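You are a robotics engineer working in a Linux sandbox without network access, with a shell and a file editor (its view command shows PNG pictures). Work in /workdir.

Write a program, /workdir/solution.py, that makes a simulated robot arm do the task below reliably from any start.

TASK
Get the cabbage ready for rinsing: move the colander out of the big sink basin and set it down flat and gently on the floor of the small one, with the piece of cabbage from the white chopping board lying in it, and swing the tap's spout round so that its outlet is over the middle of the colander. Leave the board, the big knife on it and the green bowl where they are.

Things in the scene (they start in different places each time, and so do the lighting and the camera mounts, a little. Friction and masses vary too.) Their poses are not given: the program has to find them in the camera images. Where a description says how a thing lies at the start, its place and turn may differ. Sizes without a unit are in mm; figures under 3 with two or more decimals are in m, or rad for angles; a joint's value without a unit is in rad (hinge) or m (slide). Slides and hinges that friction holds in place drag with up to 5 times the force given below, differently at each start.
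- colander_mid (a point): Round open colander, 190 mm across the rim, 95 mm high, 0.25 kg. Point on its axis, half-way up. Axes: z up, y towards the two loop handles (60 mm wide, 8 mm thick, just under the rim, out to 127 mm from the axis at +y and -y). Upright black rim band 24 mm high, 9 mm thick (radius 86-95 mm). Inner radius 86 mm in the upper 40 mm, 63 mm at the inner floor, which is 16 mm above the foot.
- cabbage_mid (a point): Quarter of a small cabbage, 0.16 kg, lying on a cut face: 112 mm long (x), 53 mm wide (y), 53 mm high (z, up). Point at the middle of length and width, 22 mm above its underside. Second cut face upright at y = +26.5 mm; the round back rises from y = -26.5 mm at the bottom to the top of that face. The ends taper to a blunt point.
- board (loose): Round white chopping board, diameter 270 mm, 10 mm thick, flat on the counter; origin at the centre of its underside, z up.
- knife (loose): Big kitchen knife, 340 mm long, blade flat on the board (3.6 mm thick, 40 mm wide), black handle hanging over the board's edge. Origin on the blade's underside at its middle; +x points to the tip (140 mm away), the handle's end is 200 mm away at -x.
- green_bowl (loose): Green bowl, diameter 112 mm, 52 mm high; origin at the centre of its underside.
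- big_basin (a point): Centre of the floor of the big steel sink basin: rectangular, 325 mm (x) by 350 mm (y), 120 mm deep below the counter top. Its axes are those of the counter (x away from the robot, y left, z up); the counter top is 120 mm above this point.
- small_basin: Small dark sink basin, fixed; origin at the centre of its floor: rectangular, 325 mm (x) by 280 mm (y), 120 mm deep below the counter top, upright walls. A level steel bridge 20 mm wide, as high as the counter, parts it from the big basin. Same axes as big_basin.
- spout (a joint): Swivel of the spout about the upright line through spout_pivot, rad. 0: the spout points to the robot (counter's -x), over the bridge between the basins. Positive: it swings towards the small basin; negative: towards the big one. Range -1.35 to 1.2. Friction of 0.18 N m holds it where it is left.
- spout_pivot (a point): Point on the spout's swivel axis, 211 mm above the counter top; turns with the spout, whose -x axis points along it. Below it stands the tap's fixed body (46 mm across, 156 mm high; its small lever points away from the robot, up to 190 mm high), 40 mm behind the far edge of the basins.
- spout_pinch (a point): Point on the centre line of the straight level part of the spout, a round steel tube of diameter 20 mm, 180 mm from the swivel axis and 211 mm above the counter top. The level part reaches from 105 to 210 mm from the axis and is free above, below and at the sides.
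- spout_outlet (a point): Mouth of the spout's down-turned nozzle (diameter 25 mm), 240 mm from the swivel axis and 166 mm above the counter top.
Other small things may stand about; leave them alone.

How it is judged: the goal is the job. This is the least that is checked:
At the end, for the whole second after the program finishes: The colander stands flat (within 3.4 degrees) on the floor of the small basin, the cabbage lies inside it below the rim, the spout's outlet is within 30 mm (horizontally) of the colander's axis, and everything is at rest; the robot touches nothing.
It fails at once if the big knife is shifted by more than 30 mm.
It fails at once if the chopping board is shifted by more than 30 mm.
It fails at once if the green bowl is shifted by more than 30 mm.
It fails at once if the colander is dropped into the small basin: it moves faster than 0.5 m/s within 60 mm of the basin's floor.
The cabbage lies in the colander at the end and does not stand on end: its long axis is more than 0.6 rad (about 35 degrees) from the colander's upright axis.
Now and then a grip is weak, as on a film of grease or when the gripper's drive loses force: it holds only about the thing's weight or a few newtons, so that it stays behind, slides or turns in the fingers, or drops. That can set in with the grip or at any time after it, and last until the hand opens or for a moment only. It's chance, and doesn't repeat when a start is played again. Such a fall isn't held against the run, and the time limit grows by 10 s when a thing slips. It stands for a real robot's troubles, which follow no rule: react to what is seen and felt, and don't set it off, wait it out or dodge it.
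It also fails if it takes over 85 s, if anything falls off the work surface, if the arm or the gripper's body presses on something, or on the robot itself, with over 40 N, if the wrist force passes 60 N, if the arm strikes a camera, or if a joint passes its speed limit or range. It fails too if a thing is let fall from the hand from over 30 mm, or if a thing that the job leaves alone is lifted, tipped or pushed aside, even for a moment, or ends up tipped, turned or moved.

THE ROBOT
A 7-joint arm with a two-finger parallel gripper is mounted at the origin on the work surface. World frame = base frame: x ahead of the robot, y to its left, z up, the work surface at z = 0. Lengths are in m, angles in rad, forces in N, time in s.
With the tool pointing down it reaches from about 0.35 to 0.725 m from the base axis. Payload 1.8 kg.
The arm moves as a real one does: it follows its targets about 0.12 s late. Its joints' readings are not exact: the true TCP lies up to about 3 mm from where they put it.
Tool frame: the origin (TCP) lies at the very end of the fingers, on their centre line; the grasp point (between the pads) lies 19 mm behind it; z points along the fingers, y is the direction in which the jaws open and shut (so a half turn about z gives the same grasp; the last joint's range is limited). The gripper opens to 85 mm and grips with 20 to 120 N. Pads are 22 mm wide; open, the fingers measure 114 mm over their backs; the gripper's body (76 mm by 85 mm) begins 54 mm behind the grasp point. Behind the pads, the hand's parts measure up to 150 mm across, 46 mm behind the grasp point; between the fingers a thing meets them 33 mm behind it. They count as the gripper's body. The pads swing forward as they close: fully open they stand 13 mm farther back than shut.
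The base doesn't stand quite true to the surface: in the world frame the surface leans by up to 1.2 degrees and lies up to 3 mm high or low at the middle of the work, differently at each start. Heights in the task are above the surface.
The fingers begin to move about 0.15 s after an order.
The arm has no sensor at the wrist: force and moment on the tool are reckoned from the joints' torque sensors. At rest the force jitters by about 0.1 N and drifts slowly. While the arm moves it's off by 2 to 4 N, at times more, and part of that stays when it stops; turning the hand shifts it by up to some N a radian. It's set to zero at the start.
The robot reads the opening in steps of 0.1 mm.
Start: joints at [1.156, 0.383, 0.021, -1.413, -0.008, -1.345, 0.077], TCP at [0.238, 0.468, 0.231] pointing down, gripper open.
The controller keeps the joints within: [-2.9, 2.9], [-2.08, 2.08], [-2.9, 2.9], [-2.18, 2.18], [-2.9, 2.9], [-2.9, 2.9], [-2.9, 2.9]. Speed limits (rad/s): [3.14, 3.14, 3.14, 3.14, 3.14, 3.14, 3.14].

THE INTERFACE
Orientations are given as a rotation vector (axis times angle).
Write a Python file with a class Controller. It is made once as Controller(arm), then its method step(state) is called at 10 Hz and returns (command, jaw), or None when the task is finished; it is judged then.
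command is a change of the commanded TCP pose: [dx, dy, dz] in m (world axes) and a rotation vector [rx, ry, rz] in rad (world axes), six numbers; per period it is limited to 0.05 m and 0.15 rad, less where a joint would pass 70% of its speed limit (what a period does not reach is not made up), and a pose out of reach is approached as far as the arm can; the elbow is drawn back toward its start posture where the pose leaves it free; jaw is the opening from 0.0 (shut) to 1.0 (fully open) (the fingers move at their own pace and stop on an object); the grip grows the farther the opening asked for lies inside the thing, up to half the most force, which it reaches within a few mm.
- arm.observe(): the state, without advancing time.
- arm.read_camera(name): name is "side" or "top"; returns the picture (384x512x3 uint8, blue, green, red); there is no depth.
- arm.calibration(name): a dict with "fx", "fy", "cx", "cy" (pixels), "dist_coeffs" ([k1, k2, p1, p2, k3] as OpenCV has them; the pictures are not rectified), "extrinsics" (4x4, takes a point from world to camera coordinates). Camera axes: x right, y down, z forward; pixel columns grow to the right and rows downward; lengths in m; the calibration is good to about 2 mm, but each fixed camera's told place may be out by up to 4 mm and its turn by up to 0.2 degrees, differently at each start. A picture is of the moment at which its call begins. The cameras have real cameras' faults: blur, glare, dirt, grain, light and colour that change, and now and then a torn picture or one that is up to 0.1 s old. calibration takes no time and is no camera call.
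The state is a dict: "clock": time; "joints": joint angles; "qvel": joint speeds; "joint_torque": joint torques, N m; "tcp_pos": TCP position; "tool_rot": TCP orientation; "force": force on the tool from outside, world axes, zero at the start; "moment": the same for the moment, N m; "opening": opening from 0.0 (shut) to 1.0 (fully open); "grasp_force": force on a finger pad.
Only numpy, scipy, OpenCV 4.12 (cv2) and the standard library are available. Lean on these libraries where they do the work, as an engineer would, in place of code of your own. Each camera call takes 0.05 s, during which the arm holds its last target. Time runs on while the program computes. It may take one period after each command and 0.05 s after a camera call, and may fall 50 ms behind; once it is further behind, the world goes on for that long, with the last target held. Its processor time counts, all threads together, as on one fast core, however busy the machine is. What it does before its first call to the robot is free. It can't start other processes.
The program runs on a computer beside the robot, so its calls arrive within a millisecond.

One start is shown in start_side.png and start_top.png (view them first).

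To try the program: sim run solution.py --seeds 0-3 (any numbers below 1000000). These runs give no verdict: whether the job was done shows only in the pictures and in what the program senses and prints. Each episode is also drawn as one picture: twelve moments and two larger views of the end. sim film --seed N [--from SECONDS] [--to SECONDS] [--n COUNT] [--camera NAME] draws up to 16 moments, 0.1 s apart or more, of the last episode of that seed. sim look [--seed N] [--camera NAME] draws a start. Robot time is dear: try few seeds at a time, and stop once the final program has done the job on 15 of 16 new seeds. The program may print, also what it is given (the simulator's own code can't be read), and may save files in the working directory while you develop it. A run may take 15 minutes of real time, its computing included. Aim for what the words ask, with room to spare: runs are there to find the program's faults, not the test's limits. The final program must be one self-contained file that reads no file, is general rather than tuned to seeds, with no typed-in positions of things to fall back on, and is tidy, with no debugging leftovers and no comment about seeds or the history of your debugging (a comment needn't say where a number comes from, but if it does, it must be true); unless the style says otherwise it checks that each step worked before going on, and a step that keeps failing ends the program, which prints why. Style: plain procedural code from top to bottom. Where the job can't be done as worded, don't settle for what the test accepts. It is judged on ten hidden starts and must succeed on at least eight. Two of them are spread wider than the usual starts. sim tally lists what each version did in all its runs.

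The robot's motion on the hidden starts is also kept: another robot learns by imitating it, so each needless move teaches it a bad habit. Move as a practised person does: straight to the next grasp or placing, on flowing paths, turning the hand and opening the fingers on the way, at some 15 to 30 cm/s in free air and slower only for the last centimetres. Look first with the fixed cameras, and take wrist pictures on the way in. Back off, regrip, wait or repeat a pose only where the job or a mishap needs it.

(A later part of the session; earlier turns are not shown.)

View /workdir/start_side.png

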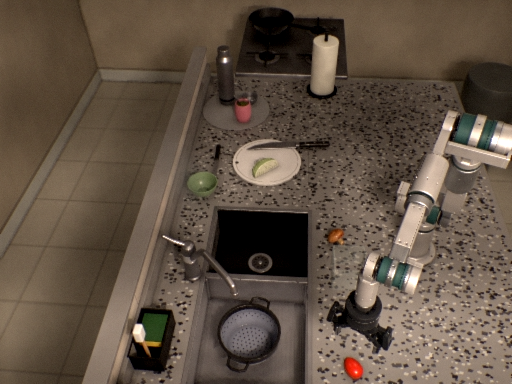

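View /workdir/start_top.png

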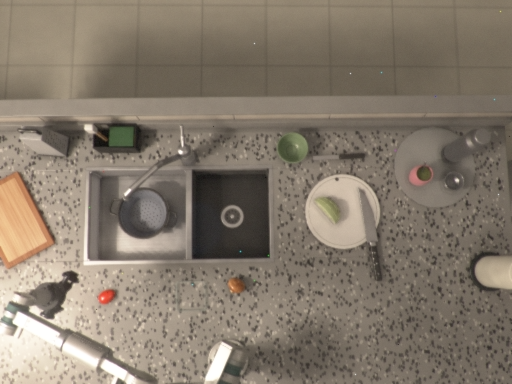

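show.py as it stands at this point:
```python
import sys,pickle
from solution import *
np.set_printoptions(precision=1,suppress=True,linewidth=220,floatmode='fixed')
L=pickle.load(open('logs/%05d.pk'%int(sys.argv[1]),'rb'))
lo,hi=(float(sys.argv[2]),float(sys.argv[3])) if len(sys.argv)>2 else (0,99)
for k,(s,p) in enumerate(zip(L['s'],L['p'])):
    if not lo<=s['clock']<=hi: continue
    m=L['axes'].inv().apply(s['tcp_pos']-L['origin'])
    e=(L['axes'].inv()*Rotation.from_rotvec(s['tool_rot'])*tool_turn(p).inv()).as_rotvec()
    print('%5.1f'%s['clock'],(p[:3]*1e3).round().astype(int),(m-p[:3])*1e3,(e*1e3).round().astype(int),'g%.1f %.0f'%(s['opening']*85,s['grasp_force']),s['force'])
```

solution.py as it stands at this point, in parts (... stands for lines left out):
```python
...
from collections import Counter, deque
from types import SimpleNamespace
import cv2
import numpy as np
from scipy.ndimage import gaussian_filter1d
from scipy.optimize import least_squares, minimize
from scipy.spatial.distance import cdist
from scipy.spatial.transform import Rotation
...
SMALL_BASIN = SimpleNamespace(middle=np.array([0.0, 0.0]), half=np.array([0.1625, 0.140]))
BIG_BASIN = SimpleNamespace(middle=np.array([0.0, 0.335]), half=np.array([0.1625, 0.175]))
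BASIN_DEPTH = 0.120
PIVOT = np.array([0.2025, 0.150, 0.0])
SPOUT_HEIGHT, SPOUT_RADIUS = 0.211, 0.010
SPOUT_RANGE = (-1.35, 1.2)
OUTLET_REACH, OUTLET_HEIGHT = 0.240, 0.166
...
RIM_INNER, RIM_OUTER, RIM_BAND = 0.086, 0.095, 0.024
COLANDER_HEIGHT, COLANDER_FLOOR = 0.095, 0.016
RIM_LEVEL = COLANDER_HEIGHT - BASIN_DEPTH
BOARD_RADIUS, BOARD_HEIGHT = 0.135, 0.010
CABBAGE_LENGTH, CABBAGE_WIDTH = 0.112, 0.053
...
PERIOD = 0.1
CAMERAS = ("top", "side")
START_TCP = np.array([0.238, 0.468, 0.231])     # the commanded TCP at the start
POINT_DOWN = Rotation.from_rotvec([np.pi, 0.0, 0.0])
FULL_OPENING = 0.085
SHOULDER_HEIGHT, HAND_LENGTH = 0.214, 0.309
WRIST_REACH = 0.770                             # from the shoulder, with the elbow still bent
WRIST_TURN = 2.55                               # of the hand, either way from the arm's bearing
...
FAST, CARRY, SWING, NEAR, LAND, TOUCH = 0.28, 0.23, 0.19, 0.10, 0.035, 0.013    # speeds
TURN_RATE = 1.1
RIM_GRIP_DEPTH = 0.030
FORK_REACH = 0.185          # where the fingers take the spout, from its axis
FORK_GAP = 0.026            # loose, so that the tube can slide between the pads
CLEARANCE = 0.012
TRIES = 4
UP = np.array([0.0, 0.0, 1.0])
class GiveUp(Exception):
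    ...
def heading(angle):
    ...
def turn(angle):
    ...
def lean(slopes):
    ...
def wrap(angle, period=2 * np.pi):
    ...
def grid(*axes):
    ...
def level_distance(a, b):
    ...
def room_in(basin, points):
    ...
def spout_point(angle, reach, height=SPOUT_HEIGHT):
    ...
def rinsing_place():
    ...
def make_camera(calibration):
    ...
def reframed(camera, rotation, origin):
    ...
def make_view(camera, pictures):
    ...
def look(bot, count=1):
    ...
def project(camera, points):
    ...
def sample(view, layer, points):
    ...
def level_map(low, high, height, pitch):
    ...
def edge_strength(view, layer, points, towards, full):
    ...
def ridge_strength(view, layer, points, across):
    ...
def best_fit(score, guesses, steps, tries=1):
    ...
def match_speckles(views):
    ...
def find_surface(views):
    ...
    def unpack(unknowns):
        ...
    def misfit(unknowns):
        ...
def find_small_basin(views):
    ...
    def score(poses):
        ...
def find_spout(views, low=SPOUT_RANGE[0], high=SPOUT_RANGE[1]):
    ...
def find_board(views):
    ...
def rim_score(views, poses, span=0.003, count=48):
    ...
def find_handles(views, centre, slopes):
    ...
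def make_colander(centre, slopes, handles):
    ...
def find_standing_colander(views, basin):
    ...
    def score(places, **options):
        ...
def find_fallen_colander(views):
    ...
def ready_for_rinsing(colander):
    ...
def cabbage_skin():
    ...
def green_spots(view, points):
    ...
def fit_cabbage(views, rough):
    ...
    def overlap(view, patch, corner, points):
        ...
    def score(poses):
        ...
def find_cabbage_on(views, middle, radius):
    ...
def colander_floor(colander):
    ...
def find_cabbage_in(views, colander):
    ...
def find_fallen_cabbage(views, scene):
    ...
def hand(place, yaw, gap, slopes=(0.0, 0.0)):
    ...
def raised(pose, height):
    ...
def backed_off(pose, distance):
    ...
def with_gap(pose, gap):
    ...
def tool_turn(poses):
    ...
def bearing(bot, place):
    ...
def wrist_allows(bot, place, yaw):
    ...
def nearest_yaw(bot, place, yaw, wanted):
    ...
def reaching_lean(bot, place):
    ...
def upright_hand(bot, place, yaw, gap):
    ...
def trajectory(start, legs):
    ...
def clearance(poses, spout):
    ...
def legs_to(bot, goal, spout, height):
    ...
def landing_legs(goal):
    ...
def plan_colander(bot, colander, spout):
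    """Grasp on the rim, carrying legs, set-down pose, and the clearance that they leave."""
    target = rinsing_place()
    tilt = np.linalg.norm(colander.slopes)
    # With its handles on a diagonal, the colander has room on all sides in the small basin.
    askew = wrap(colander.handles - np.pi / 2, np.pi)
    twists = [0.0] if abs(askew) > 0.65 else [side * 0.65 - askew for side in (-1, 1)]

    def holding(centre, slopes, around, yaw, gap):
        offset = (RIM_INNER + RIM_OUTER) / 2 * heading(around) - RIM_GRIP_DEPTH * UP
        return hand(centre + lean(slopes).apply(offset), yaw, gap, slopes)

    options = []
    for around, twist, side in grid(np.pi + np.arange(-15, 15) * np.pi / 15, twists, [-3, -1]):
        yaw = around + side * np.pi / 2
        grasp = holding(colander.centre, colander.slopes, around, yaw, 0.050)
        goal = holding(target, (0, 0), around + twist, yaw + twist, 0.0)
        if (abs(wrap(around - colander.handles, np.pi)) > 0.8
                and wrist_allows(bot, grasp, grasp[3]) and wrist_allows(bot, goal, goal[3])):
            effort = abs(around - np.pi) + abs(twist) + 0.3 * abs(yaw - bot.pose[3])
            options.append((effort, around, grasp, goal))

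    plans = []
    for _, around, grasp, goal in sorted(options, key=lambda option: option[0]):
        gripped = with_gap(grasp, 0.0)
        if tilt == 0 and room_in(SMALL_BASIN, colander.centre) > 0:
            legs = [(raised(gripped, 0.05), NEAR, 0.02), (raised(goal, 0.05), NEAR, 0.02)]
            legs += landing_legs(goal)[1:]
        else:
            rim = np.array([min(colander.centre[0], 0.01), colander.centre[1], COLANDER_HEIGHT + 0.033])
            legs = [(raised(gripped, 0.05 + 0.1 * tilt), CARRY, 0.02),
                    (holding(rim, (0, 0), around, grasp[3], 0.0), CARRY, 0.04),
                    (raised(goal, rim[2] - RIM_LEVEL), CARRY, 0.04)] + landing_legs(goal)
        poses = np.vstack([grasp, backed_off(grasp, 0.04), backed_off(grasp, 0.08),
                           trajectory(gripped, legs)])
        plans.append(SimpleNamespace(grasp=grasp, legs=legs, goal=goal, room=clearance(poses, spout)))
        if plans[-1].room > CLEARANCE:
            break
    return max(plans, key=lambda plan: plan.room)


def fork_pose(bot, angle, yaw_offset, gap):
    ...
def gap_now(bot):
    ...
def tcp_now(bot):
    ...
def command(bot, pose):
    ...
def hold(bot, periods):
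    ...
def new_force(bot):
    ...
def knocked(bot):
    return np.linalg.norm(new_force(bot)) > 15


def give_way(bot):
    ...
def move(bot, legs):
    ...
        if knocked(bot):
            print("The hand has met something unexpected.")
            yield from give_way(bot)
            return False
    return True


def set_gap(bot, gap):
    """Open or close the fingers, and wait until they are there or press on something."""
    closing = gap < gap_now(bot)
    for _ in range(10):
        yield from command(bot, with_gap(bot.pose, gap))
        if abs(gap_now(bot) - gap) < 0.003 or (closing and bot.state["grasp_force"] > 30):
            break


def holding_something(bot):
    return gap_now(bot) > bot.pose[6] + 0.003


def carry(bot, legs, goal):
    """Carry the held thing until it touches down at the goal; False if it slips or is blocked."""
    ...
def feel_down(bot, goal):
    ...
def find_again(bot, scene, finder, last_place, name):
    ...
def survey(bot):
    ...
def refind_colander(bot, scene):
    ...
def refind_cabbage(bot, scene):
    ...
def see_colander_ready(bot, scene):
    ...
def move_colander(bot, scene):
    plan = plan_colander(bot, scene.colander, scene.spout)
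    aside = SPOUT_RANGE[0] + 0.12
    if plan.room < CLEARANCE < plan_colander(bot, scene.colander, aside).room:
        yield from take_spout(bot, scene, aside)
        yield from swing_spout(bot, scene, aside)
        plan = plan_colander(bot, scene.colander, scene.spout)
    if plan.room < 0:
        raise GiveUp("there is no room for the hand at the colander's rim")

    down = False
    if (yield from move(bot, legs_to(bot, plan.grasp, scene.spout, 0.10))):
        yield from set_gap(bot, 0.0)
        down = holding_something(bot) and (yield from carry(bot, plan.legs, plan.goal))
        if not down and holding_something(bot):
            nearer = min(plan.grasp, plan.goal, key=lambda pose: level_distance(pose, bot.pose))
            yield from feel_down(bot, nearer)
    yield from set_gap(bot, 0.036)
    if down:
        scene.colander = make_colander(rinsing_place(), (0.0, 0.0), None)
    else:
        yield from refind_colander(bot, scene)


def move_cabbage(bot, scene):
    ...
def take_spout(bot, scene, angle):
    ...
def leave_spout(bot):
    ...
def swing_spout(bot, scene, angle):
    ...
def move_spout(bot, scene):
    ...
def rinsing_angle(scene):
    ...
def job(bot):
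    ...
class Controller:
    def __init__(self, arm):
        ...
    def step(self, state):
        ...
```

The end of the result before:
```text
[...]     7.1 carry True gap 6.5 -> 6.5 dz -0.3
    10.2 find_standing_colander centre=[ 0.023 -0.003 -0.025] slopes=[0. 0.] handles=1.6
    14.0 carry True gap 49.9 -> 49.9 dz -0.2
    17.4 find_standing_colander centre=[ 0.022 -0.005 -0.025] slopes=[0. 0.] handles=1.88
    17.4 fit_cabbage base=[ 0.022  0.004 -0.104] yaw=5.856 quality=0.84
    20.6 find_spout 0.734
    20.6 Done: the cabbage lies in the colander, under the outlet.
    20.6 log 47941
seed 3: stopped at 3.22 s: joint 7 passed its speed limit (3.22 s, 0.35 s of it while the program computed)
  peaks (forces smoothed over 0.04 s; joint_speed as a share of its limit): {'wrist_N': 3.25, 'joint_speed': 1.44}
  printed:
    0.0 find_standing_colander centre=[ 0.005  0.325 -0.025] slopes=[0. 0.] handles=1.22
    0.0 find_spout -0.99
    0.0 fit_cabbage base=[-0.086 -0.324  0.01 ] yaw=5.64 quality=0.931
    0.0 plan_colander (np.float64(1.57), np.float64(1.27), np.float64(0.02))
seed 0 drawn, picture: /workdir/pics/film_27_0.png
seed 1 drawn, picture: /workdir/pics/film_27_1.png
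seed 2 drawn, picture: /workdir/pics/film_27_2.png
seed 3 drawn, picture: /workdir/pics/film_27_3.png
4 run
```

```bash
cd /workdir; sim film --seed 3 --from 2.5 --to 3.3 --n 8 --camera side; python3 show.py 47941 2 4;python3 show.py 47673 2.2 3.6; python3 - <<'E'
import pickle,numpy as np
np.set_printoptions(precision=2,suppress=True)
for f in (47941,47673):
    L=pickle.load(open(f'/workdir/logs/{f}.pk','rb'))
    for s in L['s']:
        if abs(s['qvel']).max()>1.2 or 2.7<s['clock']<3.3: print(f,round(s['clock'],2),s['qvel'],s['moment'])
E
```

```text
picture: /workdir/pics/part_0_3.png
  2.1 [-59 348   0] [ 2.2  1.5 31.0] [ 4 -6 -9] g50.2 0 [ 0.6 -1.1 -0.2]
  2.2 [-59 348 -20] [ 2.8  1.0 25.6] [ 4 -4 -7] g50.0 0 [-0.0 -1.0  0.4]
  2.3 [-59 348 -34] [ 2.7  0.8 18.8] [ 4 -3 -5] g50.0 0 [-0.9  0.5  0.4]
  2.4 [-59 348 -43] [ 2.5  0.9 14.1] [ 3 -3 -4] g50.0 0 [-0.3 -0.2  1.2]
  2.5 [-59 348 -51] [ 1.3  1.1 10.4] [ 2 -2 -3] g50.0 0 [ 0.2 -0.3 -0.9]
  2.6 [-59 348 -54] [-0.2  1.8  6.0] [ 1 -1 -1] g50.0 0 [-0.0  0.3 -1.3]
  2.7 [-59 348 -55] [-0.1  0.8  2.6] [-1 -1 -1] g50.0 0 [ 0.3 -0.8  0.0]
  2.8 [-59 348 -55] [-0.1  0.6  1.0] [ 0 -1 -2] g50.0 0 [ 1.1 -0.4  0.4]
  2.9 [-59 348 -55] [-0.4  1.0  0.7] [ 0 -1 -2] g44.1 0 [ 0.8 -0.2  0.3]
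  3.0 [-59 348 -55] [-0.6  1.1  0.5] [ 0  0 -2] g29.4 0 [ 0.9 -0.4 -0.5]
  3.1 [-59 348 -55] [-2.5  0.7  0.3] [-1  5 -5] g14.4 1 [-1.6 -2.0  2.1]
  3.2 [-59 348 -55] [-0.6  1.4  0.1] [  3   0 -19] g6.5 60 [0.9 0.7 4.9]
  3.3 [-59 348 -52] [-0.2 -1.0 -3.0] [  0   1 -19] g6.5 59 [ 1.1 -0.7  0.4]
  3.4 [-59 348 -41] [ -0.7  -1.5 -12.8] [ -1   3 -14] g6.5 59 [ 3.2 -0.1 -3.6]
  3.5 [-59 348 -22] [ -4.4  -3.1 -22.6] [ -6  14 -16] g6.5 59 [ 1.1 -0.9 -4.3]
  3.6 [-61 348   0] [ -2.5  -2.6 -26.7] [ -7  10 -13] g6.5 59 [ 1.7 -1.1 -1.7]
  3.7 [-65 348  23] [ -0.7  -1.9 -27.7] [ -6   9 -10] g6.5 59 [ 1.1 -1.5 -3.0]
  3.8 [-69 348  45] [  0.5  -0.9 -27.6] [-5  9 -9] g6.5 59 [ 0.1  0.1 -2.2]
  3.9 [-74 344  67] [  0.5   2.2 -26.7] [-4  9 -6] g6.5 59 [ 0.5  0.4 -2.2]
  4.0 [-77 334  84] [ -0.3   9.4 -22.8] [-2  9  5] g6.5 59 [ 0.3  0.4 -3.3]
  2.3 [-47 364 -30] [ 3.1  0.4 20.8] [  5  -3 -10] g50.0 0 [-5.4  1.0 -0.9]
  2.4 [-47 364 -40] [ 2.8  0.7 15.3] [ 5 -3 -8] g50.0 0 [-4.1  0.4 -2.0]
  2.5 [-47 364 -49] [ 1.7  1.0 11.5] [ 4 -2 -6] g50.0 0 [-3.5  0.4 -1.4]
  2.6 [-47 364 -53] [0.0 1.9 7.3] [ 4  0 -6] g50.0 0 [-2.8  0.4 -0.9]
  2.7 [-47 364 -55] [0.2 0.7 3.5] [ 1 -1 -5] g50.0 0 [-2.1  0.4 -1.0]
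  2.8 [-47 364 -55] [-0.1  0.8  1.2] [ 1  0 -5] g50.0 0 [-2.5  0.0 -1.3]
  2.9 [-47 364 -55] [-0.3  1.0  0.7] [ 1  0 -5] g44.1 0 [-2.4 -0.2 -1.1]
  3.0 [-47 364 -55] [-0.5  1.0  0.5] [ 1  0 -5] g29.4 0 [-2.3  0.0 -1.0]
  3.1 [-47 364 -55] [-0.5  0.9  0.4] [ 1  0 -5] g14.4 0 [-2.0  0.1 -1.2]
  3.2 [-47 364 -55] [-0.2  0.2  0.5] [ -1  -1 -14] g8.5 63 [-3.5 -1.3  3.0]
  3.3 [-47 364 -52] [ 0.4 -0.8 -2.6] [-1 -1 -5] g8.5 60 [-3.2 -0.8  0.3]
  3.4 [-47 364 -41] [ -1.7  -0.1 -12.3] [-2  4 -7] g8.3 58 [-2.5 -0.4 -2.1]
  3.5 [-48 364 -22] [ -5.7  -2.5 -22.7] [ -8  17 -10] g8.3 59 [-5.3 -0.3 -4.4]
  3.6 [-51 364   0] [ -2.4  -3.1 -27.1] [ -9  12 -18] g8.3 59 [-3.9  0.9 -4.4]
47941 2.78 [-0.    0.01  0.   -0.    0.01  0.02  0.  ] [-0.03 -0.02  0.  ]
47941 2.88 [ 0.01  0.    0.   -0.    0.02  0.01  0.  ] [-0.01  0.   -0.01]
47941 2.98 [-0.01  0.   -0.   -0.   -0.04  0.    0.  ] [-0.    0.08 -0.  ]
47941 3.08 [ 0.02 -0.01  0.01 -0.05  0.05  0.04  0.24] [-0.04  0.49  0.02]
47941 3.18 [-0.05 -0.   -0.01 -0.03 -0.1  -0.16 -0.46] [ 0.07  0.16 -0.09]
47941 3.28 [-0.    0.   -0.   -0.   -0.07 -0.04 -0.18] [ 0.11  0.12 -0.02]
47941 18.38 [-0.31 -0.3   0.09 -0.49 -0.    0.18 -1.32] [ 0.31  0.11 -0.13]
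47941 18.48 [-0.34 -0.25  0.09 -0.41 -0.01  0.14 -1.27] [ 0.44  0.1  -0.14]
47941 18.58 [-0.37 -0.2   0.08 -0.32 -0.04  0.04 -1.24] [ 0.42  0.07 -0.17]
47941 18.68 [-0.38 -0.14  0.08 -0.23  0.    0.07 -1.34] [0.44 0.3  0.05]
47941 18.78 [-0.4  -0.09  0.08 -0.15 -0.03  0.04 -1.34] [ 0.34  0.29 -0.1 ]
47941 18.88 [-0.41 -0.03  0.09 -0.06 -0.05  0.01 -1.35] [ 0.35  0.32 -0.08]
47941 18.98 [-0.41  0.    0.09 -0.   -0.06 -0.01 -1.35] [ 0.27  0.3  -0.12]
47941 19.08 [-0.4   0.06  0.11  0.09 -0.06 -0.05 -1.25] [ 0.38  0.05 -0.13]
47941 19.18 [-0.39  0.13  0.12  0.19 -0.08 -0.09 -1.3 ] [ 0.37  0.22 -0.07]
47941 19.28 [-0.36  0.17  0.12  0.26 -0.12 -0.11 -1.22] [ 0.15  0.28 -0.03]
47673 2.77 [ 0.01  0.02  0.   -0.01  0.01  0.02  0.  ] [0.01 0.4  0.04]
47673 2.88 [ 0.    0.   -0.   -0.   -0.01  0.01  0.  ] [-0.04  0.39  0.04]
47673 2.98 [ 0.  0.  0. -0.  0.  0.  0.] [-0.    0.35  0.04]
47673 3.08 [ 0.    0.   -0.01 -0.   -0.   -0.   -0.  ] [0.   0.3  0.03]
47673 3.17 [-0.02  0.01 -0.03  0.02  0.02 -0.16 -0.4 ] [-0.15  0.14  0.08]
47673 3.27 [ 0.01  0.   -0.01  0.    0.03  0.1   0.01] [-0.13  0.31  0.11]
47673 16.27 [ 0.31  0.25  0.05  0.72 -0.02 -0.46  1.25] [-1.15 -0.64 -0.35]
47673 16.38 [ 0.32  0.32  0.06  0.71 -0.   -0.39  1.31] [-1.31 -0.37 -0.34]
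47673 16.48 [ 0.32  0.37  0.06  0.7  -0.02 -0.33  1.32] [-1.29 -0.91 -0.44]
47673 16.57 [ 0.3   0.39  0.08  0.64  0.01 -0.24  1.23] [-1.51 -0.67 -0.45]
47673 18.38 [-0.33 -0.28  0.12 -0.46 -0.03  0.17 -1.2 ] [-0.9  -0.68 -0.36]
47673 18.48 [-0.36 -0.23  0.12 -0.37 -0.03  0.13 -1.25] [-0.59 -0.84 -0.37]
47673 18.57 [-0.38 -0.18  0.12 -0.29 -0.05  0.07 -1.28] [-0.44 -0.76 -0.32]
47673 18.68 [-0.41 -0.12  0.12 -0.2  -0.06  0.03 -1.3 ] [-0.24 -0.56 -0.23]
47673 18.77 [-0.41 -0.07  0.12 -0.11 -0.04  0.03 -1.42] [-0.22 -0.38 -0.21]
47673 18.88 [-0.42 -0.01  0.13 -0.02 -0.08  0.   -1.32] [-0.47 -0.43 -0.23]
47673 19.07 [-0.41  0.09  0.15  0.14 -0.07 -0.08 -1.27] [-0.29 -0.64 -0.21]
47673 19.18 [-0.39  0.15  0.16  0.23 -0.12 -0.11 -1.24] [ 0.25 -0.17 -0.11]
```

View /workdir/pics/part_0_3.png

View /workdir/pics/film_27_2.png

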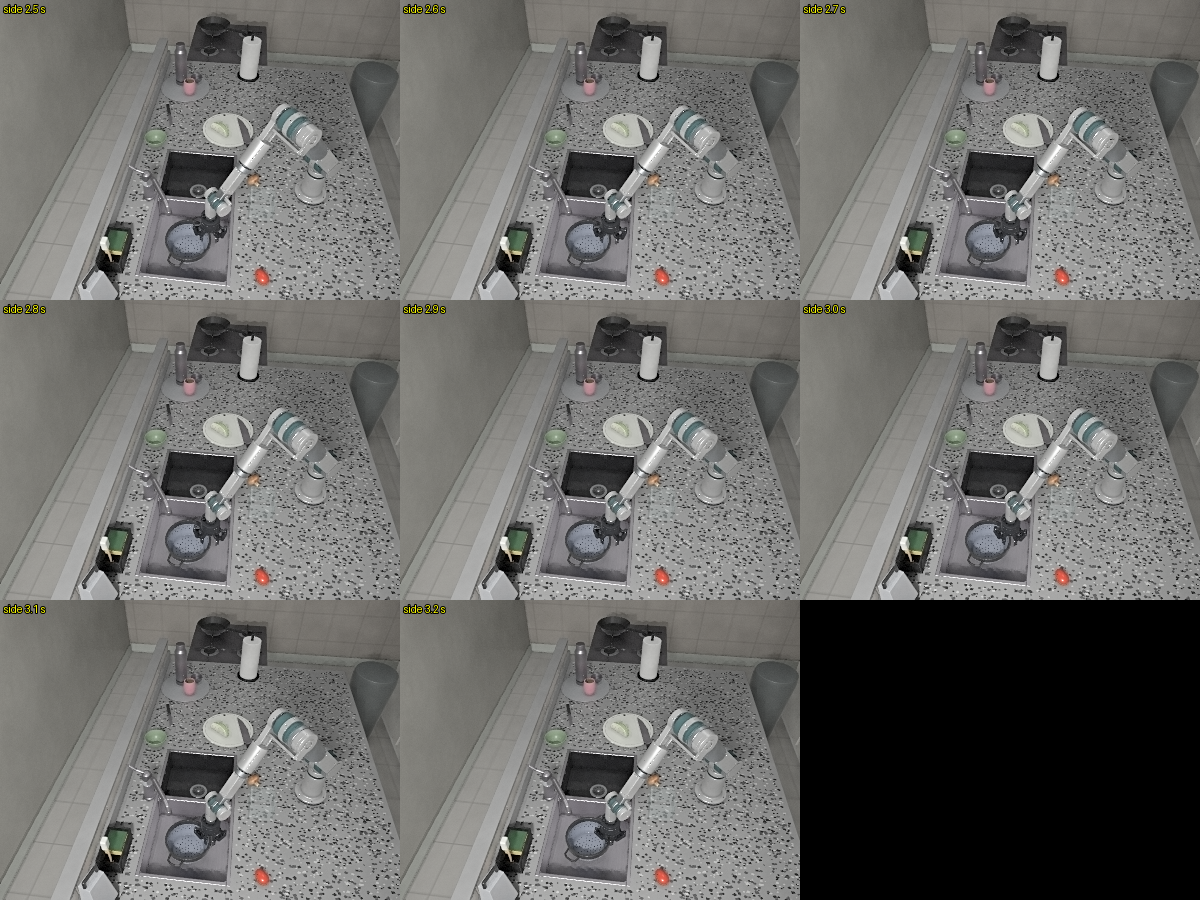

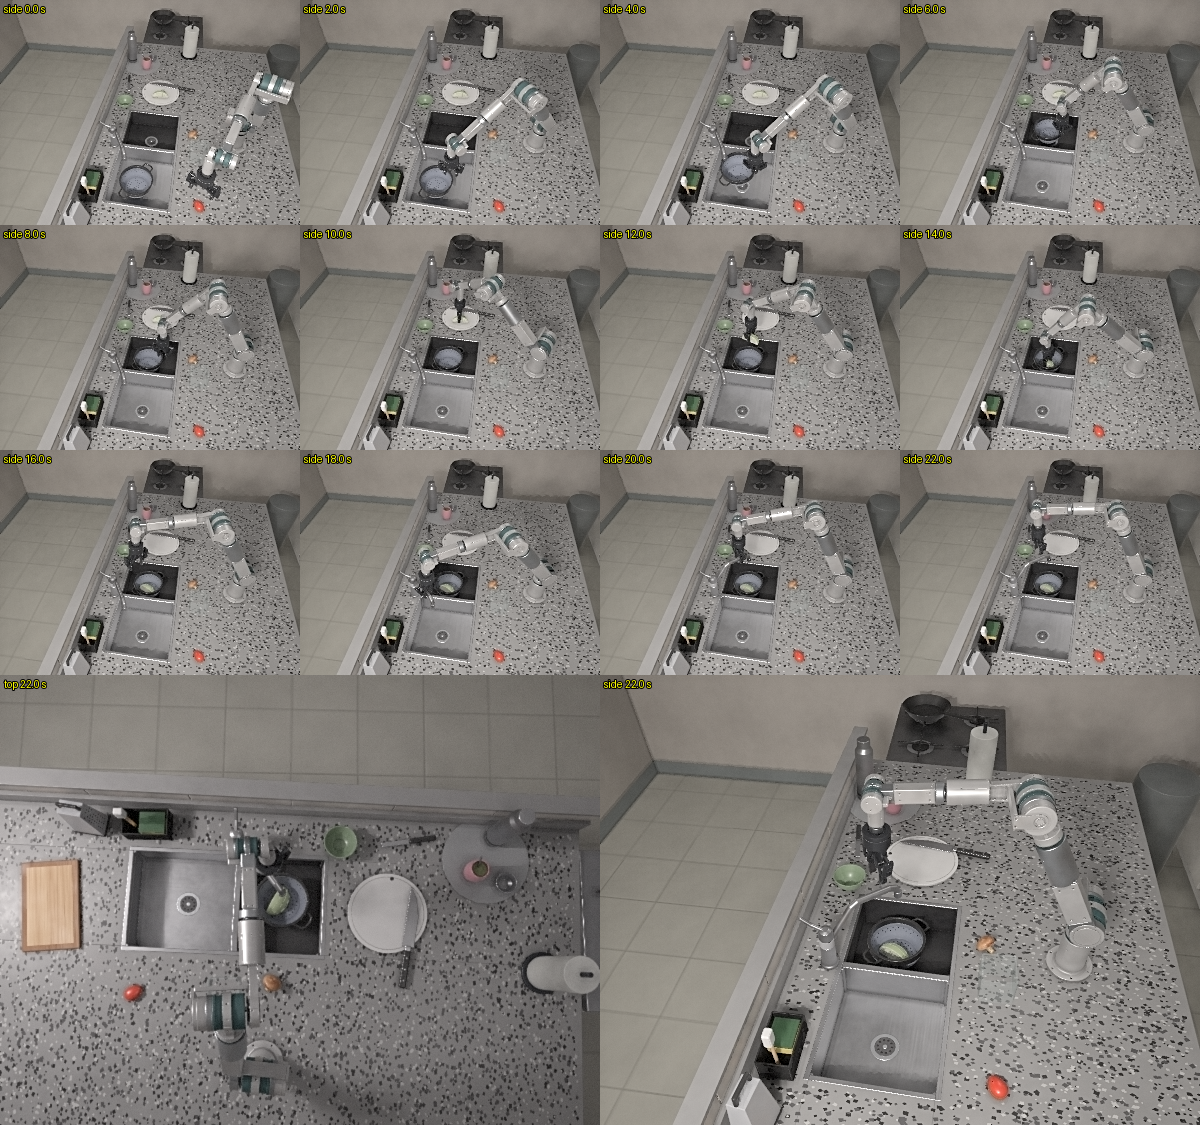

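```bash
cd /workdir; python3 - <<'E'
s=open('solution.py').read()
s=s.replace('''def holding_something''','''def grip_rim(bot):
    """Close gently over the last mm: pads that snap square onto the curved rim flick the wrist."""
    yield from set_gap(bot, 0.015, within=0.015)
    for gap in np.arange(0.013, 0.004, -0.0013):
        yield from command(bot, with_gap(bot.pose, gap))
        if bot.state["grasp_force"] > 25:
            break
    yield from set_gap(bot, 0.0)


def holding_something''')
s=s.replace("def set_gap(bot, gap):","def set_gap(bot, gap, within=0.003):").replace("abs(gap_now(bot) - gap) < 0.003 or","abs(gap_now(bot) - gap) < within or")
s=s.replace('''        yield from set_gap(bot, 0.0)
        down''','''        yield from grip_rim(bot)
        down''').replace("around, yaw, 0.050)","around, yaw, 0.044)")
open('solution.py','w').write(s)
E
cat solution.py devtail.py > dev.py; sim run dev.py --seeds 1,3,4,5 | tee run.log;  python3 show.py 15768 2.5 4.4; python3 show.py 76358 2.5 4.2
```

```text
seed 1: ran (29.27 s, 0.28 s of it while the program computed)
  peaks (forces smoothed over 0.04 s; joint_speed as a share of its limit): {'wrist_N': 13.12, 'joint_speed': 0.81}
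  printed:
    0.0 find_standing_colander centre=[ 0.012  0.327 -0.025] slopes=[0. 0.] handles=1.46
    0.0 find_spout -0.942
    0.0 fit_cabbage base=[-0.099 -0.417  0.01 ] yaw=0.729 quality=0.928
    0.0 plan_colander (np.float64(1.57), np.float64(1.03), np.float64(0.026))
    7.4 carry True gap 6.4 -> 6.4 dz -0.0
    10.9 find_standing_colander centre=[ 0.015  0.007 -0.025] slopes=[0. 0.] handles=0.92
    11.5 The grip has given way.
    11.8 carry False gap 49.6 -> 39.7 dz 144.7
    13.0 fit_cabbage base=[-0.149 -0.431  0.01 ] yaw=-0.319 quality=0.46
    15.0 fit_cabbage base=[-0.102 -0.414  0.01 ] yaw=0.713 quality=0.928
    17.5 find_standing_colander centre=[ 0.015  0.007 -0.025] slopes=[0. 0.] handles=0.92
    21.6 carry True gap 49.7 -> 49.6 dz 2.2
    24.9 find_standing_colander centre=[ 0.012  0.008 -0.025] slopes=[0. 0.] handles=0.94
    24.9 fit_cabbage base=[ 0.012  0.012 -0.104] yaw=-0.147 quality=0.972
    27.9 find_spout 0.601
    27.9 Done: the cabbage lies in the colander, under the outlet.
    27.9 log 76358
seed 3: ran (22.79 s, 0.29 s of it while the program computed)
  peaks (forces smoothed over 0.04 s; joint_speed as a share of its limit): {'wrist_N': 13.57, 'joint_speed': 0.54}
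  printed:
    0.0 find_standing_colander centre=[ 0.005  0.325 -0.025] slopes=[0. 0.] handles=1.22
    0.0 find_spout -0.99
    0.0 fit_cabbage base=[-0.086 -0.324  0.01 ] yaw=5.64 quality=0.931
    0.0 plan_colander (np.float64(1.57), np.float64(1.27), np.float64(0.02))
    7.6 carry True gap 6.4 -> 6.4 dz -1.3
    11.1 find_standing_colander centre=[ 0.013 -0.011 -0.025] slopes=[0. 0.] handles=2.02
    14.9 carry True gap 49.7 -> 49.6 dz 0.3
    18.3 find_standing_colander centre=[ 0.013 -0.011 -0.025] slopes=[0. 0.] handles=0.36
    18.3 fit_cabbage base=[ 0.013 -0.013 -0.104] yaw=5.466 quality=0.956
    21.4 find_spout 0.698
    21.4 Done: the cabbage lies in the colander, under the outlet.
    21.4 log 15768
seed 4: ran (23.92 s, 0.22 s of it while the program computed)
  peaks (forces smoothed over 0.04 s; joint_speed as a share of its limit): {'wrist_N': 11.87, 'joint_speed': 0.46}
  printed:
    0.0 find_standing_colander centre=[ 0.032  0.321 -0.025] slopes=[0. 0.] handles=1.22
    0.0 find_spout -0.942
    0.0 fit_cabbage base=[-0.066 -0.476  0.01 ] yaw=4.189 quality=0.968
    0.0 plan_colander (np.float64(1.57), np.float64(1.27), np.float64(0.033))
    7.7 carry True gap 6.6 -> 6.6 dz -0.0
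    11.4 find_standing_colander centre=[ 0.01  -0.014 -0.025] slopes=[0. 0.] handles=1.88
    15.7 carry True gap 50.2 -> 50.1 dz 1.2
    19.1 find_standing_colander centre=[ 0.006 -0.014 -0.025] slopes=[0. 0.] handles=0.62
    19.1 find_standing_colander centre=[ 0.007 -0.013 -0.025] slopes=[0. 0.] handles=1.94
    19.1 fit_cabbage base=[ 0.008 -0.013 -0.104] yaw=3.195 quality=0.946
    22.5 find_spout 0.713
    22.5 Done: the cabbage lies in the colander, under the outlet.
    22.5 log 87926
seed 5: ran (22.76 s, 0.26 s of it while the program computed)
  peaks (forces smoothed over 0.04 s; joint_speed as a share of its limit): {'wrist_N': 17.49, 'joint_speed': 0.5}
  printed:
    0.0 find_standing_colander centre=[ 0.002  0.322 -0.025] slopes=[0. 0.] handles=1.08
    0.0 find_spout -0.902
    0.0 fit_cabbage base=[ 0.01 -0.4   0.01] yaw=5.481 quality=0.735
    0.0 plan_colander (np.float64(1.57), np.float64(1.41), np.float64(0.018))
    7.6 carry True gap 6.5 -> 6.5 dz 0.3
    11.4 find_standing_colander centre=[ 0.015 -0.002 -0.025] slopes=[0. 0.] handles=0.52
    15.1 carry True gap 50.1 -> 48.4 dz 8.4
    18.4 find_standing_colander centre=[ 0.016 -0.003 -0.025] slopes=[0. 0.] handles=1.8
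    18.4 fit_cabbage base=[ 0.018 -0.003 -0.104] yaw=5.43 quality=0.974
    21.4 find_spout 0.678
    21.4 Done: the cabbage lies in the colander, under the outlet.
    21.4 log 14917
seed 1 drawn, picture: /workdir/pics/film_31_1.png
seed 3 drawn, picture: /workdir/pics/film_31_3.png
seed 4 drawn, picture: /workdir/pics/film_31_4.png
seed 5 drawn, picture: /workdir/pics/film_31_5.png
4 run
  2.6 [-86 325 -53] [1.4 0.8 7.8] [ 2 -3  5] g44.0 0 [-1.1 -0.5 -2.2]
  2.7 [-86 325 -55] [0.7 0.5 3.8] [ 1 -1  4] g44.0 0 [-2.1 -0.8 -2.5]
  2.8 [-86 325 -55] [0.4 0.5 1.3] [ 1 -1  3] g44.0 0 [-1.5 -1.1 -2.1]
  2.9 [-86 325 -55] [0.2 0.5 0.6] [1 0 2] g38.1 0 [-1.3 -1.4 -1.7]
  3.0 [-86 325 -55] [-0.1  0.7  0.4] [1 0 2] g23.3 0 [-1.2 -1.0 -1.9]
  3.1 [-86 325 -55] [-0.1  0.4  0.4] [1 0 1] g15.1 0 [-1.2 -1.0 -2.0]
  3.2 [-86 325 -55] [-0.2  0.3  0.3] [1 0 1] g13.1 0 [-1.0 -1.1 -2.1]
  3.3 [-86 325 -55] [-0.3  0.2  0.3] [0 0 1] g11.8 0 [-1.1 -1.2 -2.0]
  3.4 [-86 325 -55] [-0.4  0.3  0.3] [0 0 2] g10.5 3 [-1.1 -0.9 -2.3]
  3.5 [-86 325 -55] [-0.4  0.6  0.3] [ 0 -1  5] g9.2 2 [ 0.5 -0.6 -2.5]
  3.6 [-86 325 -55] [-1.6 -0.0  0.2] [-2  3  2] g7.8 0 [-0.9 -1.0 -2.0]
  3.7 [-86 325 -55] [-0.4  0.6  0.2] [  0  -1 -10] g7.0 24 [ 0.2 -1.0 -3.5]
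  3.8 [-86 325 -55] [-0.8 -0.3  0.3] [-1  1  3] g6.4 59 [-2.4 -0.1  1.2]
  3.9 [-86 325 -52] [-0.7 -0.3 -2.9] [-1  1  3] g6.4 59 [-1.7  0.0 -0.6]
  4.0 [-86 325 -41] [ -2.4  -1.2 -12.3] [-2  6 -1] g6.4 58 [-0.6  0.1 -5.4]
  4.1 [-86 325 -22] [ -5.6  -3.0 -21.8] [ -7  14 -13] g6.4 58 [-3.4 -0.4 -4.9]
  4.2 [-86 325   0] [ -3.9  -2.4 -26.1] [-6 10 -6] g6.4 58 [-0.7 -0.3 -4.5]
  4.3 [-86 325  23] [ -3.8  -1.9 -27.5] [-5 10 -1] g6.4 58 [-1.4 -0.2 -4.4]
  4.4 [-86 324  46] [ -3.7  -1.0 -27.7] [-4 10 -1] g6.4 58 [-3.1 -1.5 -4.2]
  2.5 [-78 327 -55] [0.6 1.2 5.0] [ 3 -2  2] g44.0 0 [ 0.3  3.9 -1.2]
  2.6 [-78 327 -55] [0.2 0.7 2.1] [ 1 -1  1] g44.0 0 [ 0.5  4.0 -1.2]
  2.7 [-78 327 -55] [0.3 0.4 1.1] [ 0 -1  1] g44.0 0 [ 0.4  4.1 -0.8]
  2.8 [-78 327 -55] [0.1 0.3 0.7] [ 0 -1  0] g38.1 0 [ 0.3  4.3 -1.1]
  2.9 [-78 327 -55] [-0.1  0.3  0.5] [ 0 -1  0] g23.3 0 [ 0.2  4.2 -1.1]
  3.0 [-78 327 -55] [0.1 0.3 0.5] [ 0 -1 -1] g15.1 0 [ 0.1  4.0 -0.9]
  3.1 [-78 327 -55] [0.7 0.7 0.4] [ 2 -3 -6] g13.1 0 [-0.3  4.2 -0.9]
  3.2 [-78 327 -55] [0.9 1.0 0.3] [ 3 -4 -7] g11.8 0 [ 0.3  4.2 -0.8]
  3.3 [-78 327 -55] [0.6 0.4 0.3] [ 1 -3 -8] g10.5 0 [-0.1  3.7 -0.3]
  3.4 [-78 327 -55] [0.2 0.1 0.3] [ 1 -2 -6] g9.1 0 [-0.2  3.9  0.1]
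  3.5 [-78 327 -55] [-0.2 -0.6  0.3] [-1  0 -5] g7.9 2 [ 0.4  4.1 -0.6]
  3.6 [-78 327 -55] [-0.5 -0.7  0.3] [-2  1  9] g7.0 24 [ 0.9  4.3 -0.4]
  3.7 [-78 327 -55] [-0.5  0.2  0.2] [ 0 -1  1] g6.4 59 [0.3 4.0 0.7]
  3.8 [-78 327 -52] [-0.7 -0.0 -3.0] [-1  0  3] g6.4 58 [ 1.0  4.9 -1.3]
  3.9 [-78 327 -41] [ -2.5  -1.4 -12.5] [-4  6  5] g6.4 58 [ 1.3  4.7 -2.7]
  4.0 [-79 327 -22] [ -7.5  -2.7 -22.9] [-8 19 -9] g6.4 58 [-1.1  3.4 -5.5]
  4.1 [-79 327   0] [ -4.0  -2.0 -26.6] [-7 11 -1] g6.4 59 [ 1.5  4.5 -5.4]
  4.2 [-79 327  23] [ -3.9  -1.5 -27.9] [-6 11  0] g6.4 58 [ 1.1  2.0 -3.9]
```

```bash
cd /workdir; python3 show.py 76358 10.7 12.3; echo; python3 show.py 14917 14.3 15.8;echo; python3 show.py 15768 6.5 8.2; sim tally | tail -3
```

View /workdir/pics/film_31_1.png

```text
 10.7 [ -99 -417   13] [-0.7 -0.8  8.8] [-1 -3  0] g80.0 0 [-0.3  0.8 -0.5]
 10.8 [ -99 -417   11] [-0.5 -0.3  4.5] [ 0 -1  0] g80.0 0 [0.2 0.0 0.3]
 10.9 [ -99 -417   11] [-0.3 -0.0  1.6] [ 0 -1  0] g80.0 0 [0.9 0.5 0.5]
 11.1 [ -99 -417   11] [-0.1  0.0  0.6] [-1  0  0] g60.4 1 [0.4 1.2 0.8]
 11.2 [ -99 -417   11] [ 0.3 -1.7  2.2] [-7  0  2] g49.6 61 [ 0.2  1.2 11.3]
 11.3 [ -99 -417   14] [ 0.3 -1.7 -1.0] [-8  2  3] g49.6 61 [-0.1  0.3 11.2]
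 11.4 [ -98 -416   25] [ -0.3  -2.2 -10.4] [-4  0  2] g49.3 57 [ 3.1 -1.9  2.2]
 11.5 [ -97 -412   41] [ -3.9  -2.6 -20.4] [6 6 5] g50.2 10 [ 1.7 -1.7 -0.9]
 11.6 [ -97 -412   41] [-4.6  0.4 -6.6] [ 7 10  1] g45.2 7 [-1.3  1.6  2.7]
 11.7 [ -97 -412   41] [-3.0  1.0 -0.6] [3 7 0] g41.0 14 [-2.6  1.5  6.2]
 11.8 [ -97 -412   41] [-0.3  4.1  0.4] [6 4 2] g39.7 14 [-3.3  2.6  6.0]
 11.9 [ -97 -413   41] [3.0 8.1 0.8] [11  0  1] g38.9 14 [-2.4  3.1  7.1]
 12.0 [ -97 -413   41] [3.0 8.1 0.8] [11  0  2] g38.9 15 [-2.5  3.2  7.5]
 12.1 [ -97 -413   41] [ 3.0  5.3 -0.1] [ 4  1 -4] g44.8 0 [-1.0 -1.5 -3.3]
 12.2 [ -97 -413   41] [0.8 1.4 0.1] [-1  1 -4] g59.4 0 [-0.5 -1.1 -2.1]
 12.3 [ -97 -413   41] [-2.3 -1.6  0.3] [-3  5 -5] g65.5 0 [-1.8 -1.4  0.3]

 14.4 [ 15  -1 -72] [ 0.3  0.7 17.6] [ -1  -2 -11] g48.3 62 [ 4.0 -3.1 -2.3]
 14.5 [ 15  -1 -80] [ 0.4  0.7 13.3] [  0  -2 -11] g48.3 62 [ 3.7 -3.4 -1.9]
 14.6 [ 15  -1 -86] [0.0 0.6 9.2] [  0  -1 -11] g48.3 62 [ 3.3 -3.0 -1.6]
 14.7 [ 15  -1 -90] [-0.1  0.3  6.3] [  0   0 -10] g48.3 62 [ 3.6 -2.5 -1.8]
 14.8 [ 15  -1 -93] [-0.2  0.1  5.0] [  0   0 -10] g48.3 62 [ 3.4 -3.7 -0.8]
 14.9 [ 15  -1 -97] [-0.2  0.1  4.4] [  0   0 -10] g48.3 62 [ 3.2 -3.1  0.0]
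 15.0 [ 15  -1 -99] [-0.2  0.1  5.0] [ -1   0 -10] g48.3 65 [ 0.5 -1.7 14.3]
 15.1 [ 15  -1 -94] [-0.2  0.1 -0.2] [ -1   1 -10] g48.4 66 [-1.2 -1.3 19.5]
 15.2 [ 15  -1 -94] [ 0.4 -0.3 -0.0] [-2 -1 -9] g48.3 65 [ 0.8 -2.0 13.3]
 15.3 [ 15  -1 -94] [ 0.7 -0.1 -1.2] [ -1  -2 -10] g54.2 0 [ 2.7 -3.0  0.4]
 15.4 [ 15  -1 -94] [ 0.3 -0.2 -1.3] [ -1  -2 -10] g65.8 0 [ 3.3 -3.0  0.4]
 15.5 [ 15  -1 -91] [-0.4 -0.1 -5.0] [  0   1 -11] g66.0 0 [ 3.3 -2.9  0.2]
 15.6 [ 15  -1 -78] [ -1.3   0.0 -13.3] [  0   3 -11] g66.0 0 [ 3.4 -3.3 -0.7]
 15.7 [ 15  -1 -55] [ -1.3   0.3 -23.2] [  0   2 -10] g66.0 0 [ 4.5 -3.8 -1.3]
 15.8 [ 15  -1 -27] [ -3.2   0.9 -30.2] [  1   6 -10] g66.0 0 [ 3.9 -3.6 -1.0]

  6.6 [-71  27 -36] [-0.3 -2.8 10.2] [ -2  -1 -10] g6.4 58 [-0.1  0.6 -1.4]
  6.7 [-71  27 -41] [-0.3 -1.6  7.0] [-1  0 -6] g6.4 58 [-0.7  0.8 -1.1]
  6.8 [-71  27 -44] [-0.3 -0.9  5.2] [-1  0 -3] g6.4 58 [-0.7  0.6 -1.4]
  6.9 [-71  27 -48] [-0.3 -0.4  4.6] [-1  0 -1] g6.4 58 [-1.0  0.4 -2.0]
  7.0 [-71  27 -51] [-0.3 -0.1  3.9] [0 0 0] g6.4 58 [-1.3 -0.2 -1.9]
  7.1 [-71  27 -53] [-0.3  0.0  3.0] [0 0 1] g6.4 58 [-1.3 -0.8 -1.7]
  7.2 [-71  27 -54] [-0.3  0.1  2.2] [0 0 1] g6.4 58 [-1.1 -0.8 -2.0]
  7.3 [-71  27 -56] [-0.3  0.1  1.9] [0 0 1] g6.4 58 [-1.1 -1.1 -2.1]
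  7.4 [-71  27 -57] [-0.3  0.1  1.8] [0 0 1] g6.4 58 [-1.3 -1.0 -2.2]
  7.5 [-71  27 -58] [-0.2 -0.0  2.0] [-1  0  2] g6.4 59 [-2.7 -0.7  2.7]
  7.6 [-71  27 -56] [ 0.1 -0.1 -0.1] [-2 -1  4] g6.4 60 [-2.8 -1.4  5.2]
  7.7 [-71  27 -56] [ 0.1 -0.1 -0.1] [-2 -1  4] g6.4 60 [-2.8 -1.2  4.8]
  7.8 [-71  27 -56] [ 0.5  0.3 -0.5] [ 0 -2  3] g12.4 0 [-1.2 -0.7 -1.5]
  7.9 [-71  27 -56] [ 0.6  0.7 -0.4] [ 0 -2  3] g27.1 0 [-1.1 -0.7 -1.2]
  8.0 [-71  27 -56] [ 0.2  0.9 -0.4] [ 0 -1  3] g36.0 0 [-1.1 -0.8 -1.2]
  8.1 [-71  27 -52] [-0.3  0.8 -4.1] [0 1 3] g36.0 0 [-0.8 -1.1 -1.6]
  8.2 [-71  27 -39] [ -1.2   1.1 -12.7] [1 3 2] g36.0 0 [-0.7 -1.8 -3.3]
version 4, dev.py: 4 runs, on seeds 0-3; peak wrist force 14 N, highest fall 0 mm, largest shift of a thing to be left alone 0 mm
version 5, dev.py: 4 runs, on seeds 1,3-5; peak wrist force 18 N, highest fall 0 mm, largest shift of a thing to be left alone 0 mm
The program as it stands hasn't run.
```

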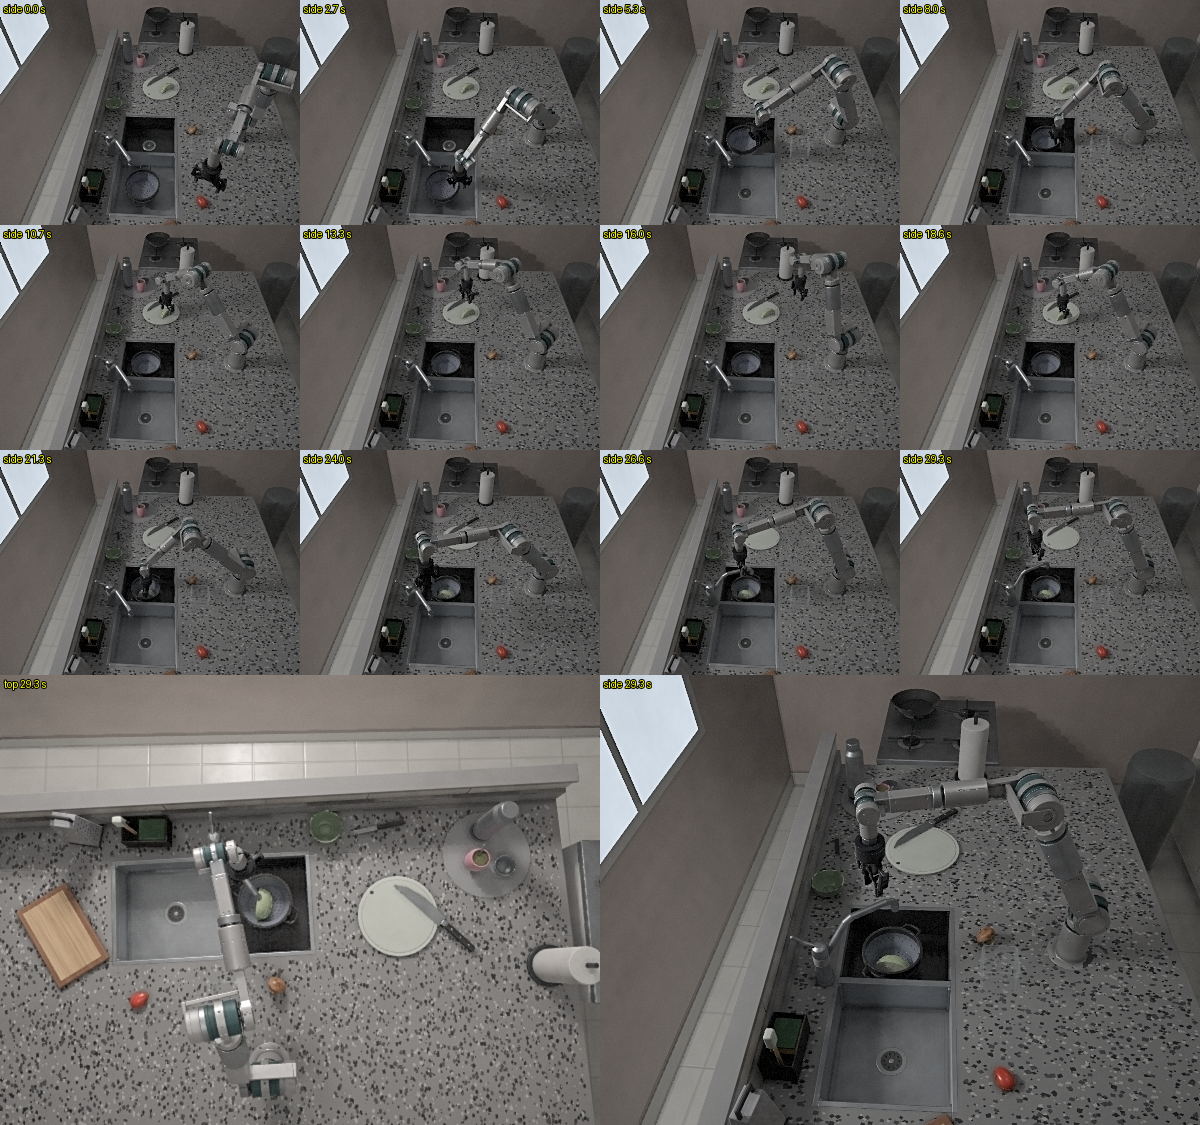

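```bash
cd /workdir; python3 - <<'E'
s=open('solution.py').read()
s=s.replace('''    options = []
    for around, twist, side in grid(np.pi + np.arange(-15, 15) * np.pi / 15, twists, [-3, -1]):
''','''    # The pads lie flattest on the rim at these places, all of which are well clear of the handles.
    places = (colander.handles + np.radians([60, 90, 120, 240, 270, 300])) % (2 * np.pi)
    options = []
    for around, twist, side in grid(places, twists, [-3, -1]):
''').replace('''        if (abs(wrap(around - colander.handles, np.pi)) > 0.8
                and wrist_allows(bot, grasp, grasp[3]) and wrist_allows(bot, goal, goal[3])):''','''        if wrist_allows(bot, grasp, grasp[3]) and wrist_allows(bot, goal, goal[3]):''')
s=s.replace('''    yield from set_gap(bot, 0.015, within=0.015)
    for gap in np.arange(0.013, 0.004, -0.0013):
        yield from command(bot, with_gap(bot.pose, gap))
        if bot.state["grasp_force"] > 25:
            break
    yield from set_gap(bot, 0.0)
''','''    yield from set_gap(bot, 0.013, within=0.012)
    for gap in (0.0112, 0.0097, 0.0086, 0.0078, 0.0071, 0.0064, 0.0057):
        yield from command(bot, with_gap(bot.pose, gap))
    yield from set_gap(bot, 0.0)
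''')
s=s.replace('''    return np.linalg.norm(new_force(bot)) > 15
''','''    return np.linalg.norm(new_force(bot)) > 15 and np.linalg.norm(bot.state["force"]) > 12
''')
open('solution.py','w').write(s)
E
cat > fault1.py <<'E'
def FAULT(s,state,r):
    b=s.bot
    if getattr(b,'ncarry',0)==1:
        y={47673:.30,76358:.20,47941:.15,15768:.10}.get(s.id,.2)
        if b.pose[1]+.02<y and b.pose[6]==0: s.loose=True
        if getattr(s,'loose',0) and b.pose[6]==0: return r[0],0.0
    return r
E
sed -i 's/return r\[0\],0.0/return r[0],0.012\/0.085/' fault1.py
cat solution.py devtail.py fault1.py > dev.py; sim run dev.py --seeds 0-3
```

```text
seed 0: ran (14.32 s, 0.22 s of it while the program computed)
  peaks (forces smoothed over 0.04 s; joint_speed as a share of its limit): {'wrist_N': 3.92, 'joint_speed': 0.22}
  printed:
    0.0 find_standing_colander centre=[ 0.044  0.364 -0.025] slopes=[0. 0.] handles=1.82
    0.0 find_spout -0.894
    0.0 fit_cabbage base=[-0.069 -0.35   0.01 ] yaw=4.312 quality=0.979
    0.0 plan_colander (np.float64(1.3), np.float64(1.7), np.float64(0.029))
    5.2 The grip has given way.
    5.5 carry False gap 6.7 -> 12.0 dz 153.4
    12.7 find_standing_colander centre=[ 0.033  0.256 -0.025] slopes=[0. 0.] handles=2.78
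    12.7 find_fallen_colander centre=[ 0.033  0.256 -0.025] slopes=[0. 0.] handles=2.78
    12.7 plan_colander (np.float64(2.26), np.float64(2.26), np.float64(-0.002))
    12.7 plan_colander (np.float64(-0.36), np.float64(-0.36), np.float64(0.004))
    12.7 Stopping: there is no room for the hand at the colander's rim.
    12.7 log 47673
seed 1: ran (27.02 s, 0.22 s of it while the program computed)
  peaks (forces smoothed over 0.04 s; joint_speed as a share of its limit): {'wrist_N': 12.79, 'joint_speed': 0.46}
  printed:
    0.0 find_standing_colander centre=[ 0.012  0.327 -0.025] slopes=[0. 0.] handles=1.46
    0.0 find_spout -0.942
    0.0 fit_cabbage base=[-0.099 -0.417  0.01 ] yaw=0.729 quality=0.928
    0.0 plan_colander (np.float64(1.46), np.float64(0.92), np.float64(0.026))
    5.2 The grip has given way.
    5.5 carry False gap 6.6 -> 12.0 dz 153.3
    12.2 find_standing_colander None
    12.2 find_standing_colander centre=[-0.01   0.042 -0.025] slopes=[0. 0.] handles=2.86
    12.2 find_fallen_colander centre=[-0.01   0.042 -0.025] slopes=[0. 0.] handles=2.86
    15.2 find_standing_colander centre=[-0.01   0.043 -0.025] slopes=[0. 0.] handles=3.02
    19.5 carry True gap 49.7 -> 49.6 dz 1.6
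    22.8 find_standing_colander centre=[-0.013  0.044 -0.025] slopes=[0. 0.] handles=2.64
    22.8 fit_cabbage base=[-0.012  0.047 -0.104] yaw=-0.071 quality=0.969
    25.6 find_spout 0.417
    25.6 Done: the cabbage lies in the colander, under the outlet.
    25.6 log 76358
seed 2: ran (39.74 s, 0.24 s of it while the program computed)
  peaks (forces smoothed over 0.04 s; joint_speed as a share of its limit): {'wrist_N': 10.43, 'joint_speed': 0.46}
  printed:
    0.0 find_standing_colander centre=[ 0.032  0.348 -0.025] slopes=[0. 0.] handles=1.08
    0.0 find_spout -1.046
    0.0 fit_cabbage base=[-0.011 -0.326  0.01 ] yaw=0.125 quality=0.964
    0.0 plan_colander (np.float64(1.6), np.float64(1.44), np.float64(0.029))
    5.7 The grip has given way.
    6.0 carry False gap 6.7 -> 12.0 dz 153.5
    11.9 find_standing_colander None
    11.9 find_standing_colander centre=[ 0.032  0.034 -0.025] slopes=[0. 0.] handles=2.96
    11.9 find_fallen_colander centre=[ 0.032  0.034 -0.025] slopes=[0. 0.] handles=2.96
    11.9 plan_colander (np.float64(-0.71), np.float64(-0.71), np.float64(0.022))
    16.3 The grip has given way.
    16.6 carry False gap 8.8 -> 8.7 dz 1.3
    18.6 find_standing_colander None
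    18.6 find_standing_colander centre=[ 0.036  0.033 -0.025] slopes=[0. 0.] handles=0.44
    18.6 find_fallen_colander centre=[ 0.036  0.033 -0.025] slopes=[0. 0.] handles=0.44
    18.6 plan_colander (np.float64(-2.18), np.float64(-2.18), np.float64(0.018))
    24.6 carry True gap 6.8 -> 6.7 dz -1.4
    27.9 find_standing_colander centre=[ 0.016 -0.011 -0.025] slopes=[0. 0.] handles=2.02
    31.7 carry True gap 50.0 -> 49.9 dz -0.2
    35.1 find_standing_colander centre=[ 0.015 -0.011 -0.025] slopes=[0. 0.] handles=2.0
    35.1 fit_cabbage base=[ 0.021 -0.016 -0.104] yaw=1.097 quality=0.792
    38.3 find_spout 0.742
    38.3 Done: the cabbage lies in the colander, under the outlet.
    38.3 log 47941
seed 3: ran (26.43 s, 0.23 s of it while the program computed)
  peaks (forces smoothed over 0.04 s; joint_speed as a share of its limit): {'wrist_N': 13.02, 'joint_speed': 0.49}
  printed:
    0.0 find_standing_colander centre=[ 0.005  0.325 -0.025] slopes=[0. 0.] handles=1.22
    0.0 find_spout -0.99
    0.0 fit_cabbage base=[-0.086 -0.324  0.01 ] yaw=5.64 quality=0.931
    0.0 plan_colander (np.float64(1.74), np.float64(1.44), np.float64(0.022))
    5.7 The grip has given way.
    6.0 carry False gap 6.6 -> 12.0 dz 152.0
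    11.5 find_standing_colander None
    11.5 find_standing_colander centre=[ 0.019  0.011 -0.025] slopes=[0. 0.] handles=1.22
    11.5 find_fallen_colander centre=[ 0.019  0.011 -0.025] slopes=[0. 0.] handles=1.22
    14.6 find_standing_colander centre=[ 0.019  0.011 -0.025] slopes=[0. 0.] handles=1.2
    18.5 carry True gap 49.7 -> 49.7 dz 0.2
    21.9 find_standing_colander centre=[ 0.017  0.012 -0.025] slopes=[0. 0.] handles=1.18
    21.9 fit_cabbage base=[ 0.02   0.01  -0.104] yaw=5.47 quality=0.961
    25.0 find_spout 0.642
    25.0 Done: the cabbage lies in the colander, under the outlet.
    25.0 log 15768
seed 0 drawn, picture: /workdir/pics/film_35_0.png
seed 1 drawn, picture: /workdir/pics/film_35_1.png
seed 2 drawn, picture: /workdir/pics/film_35_2.png
seed 3 drawn, picture: /workdir/pics/film_35_3.png
4 run
```

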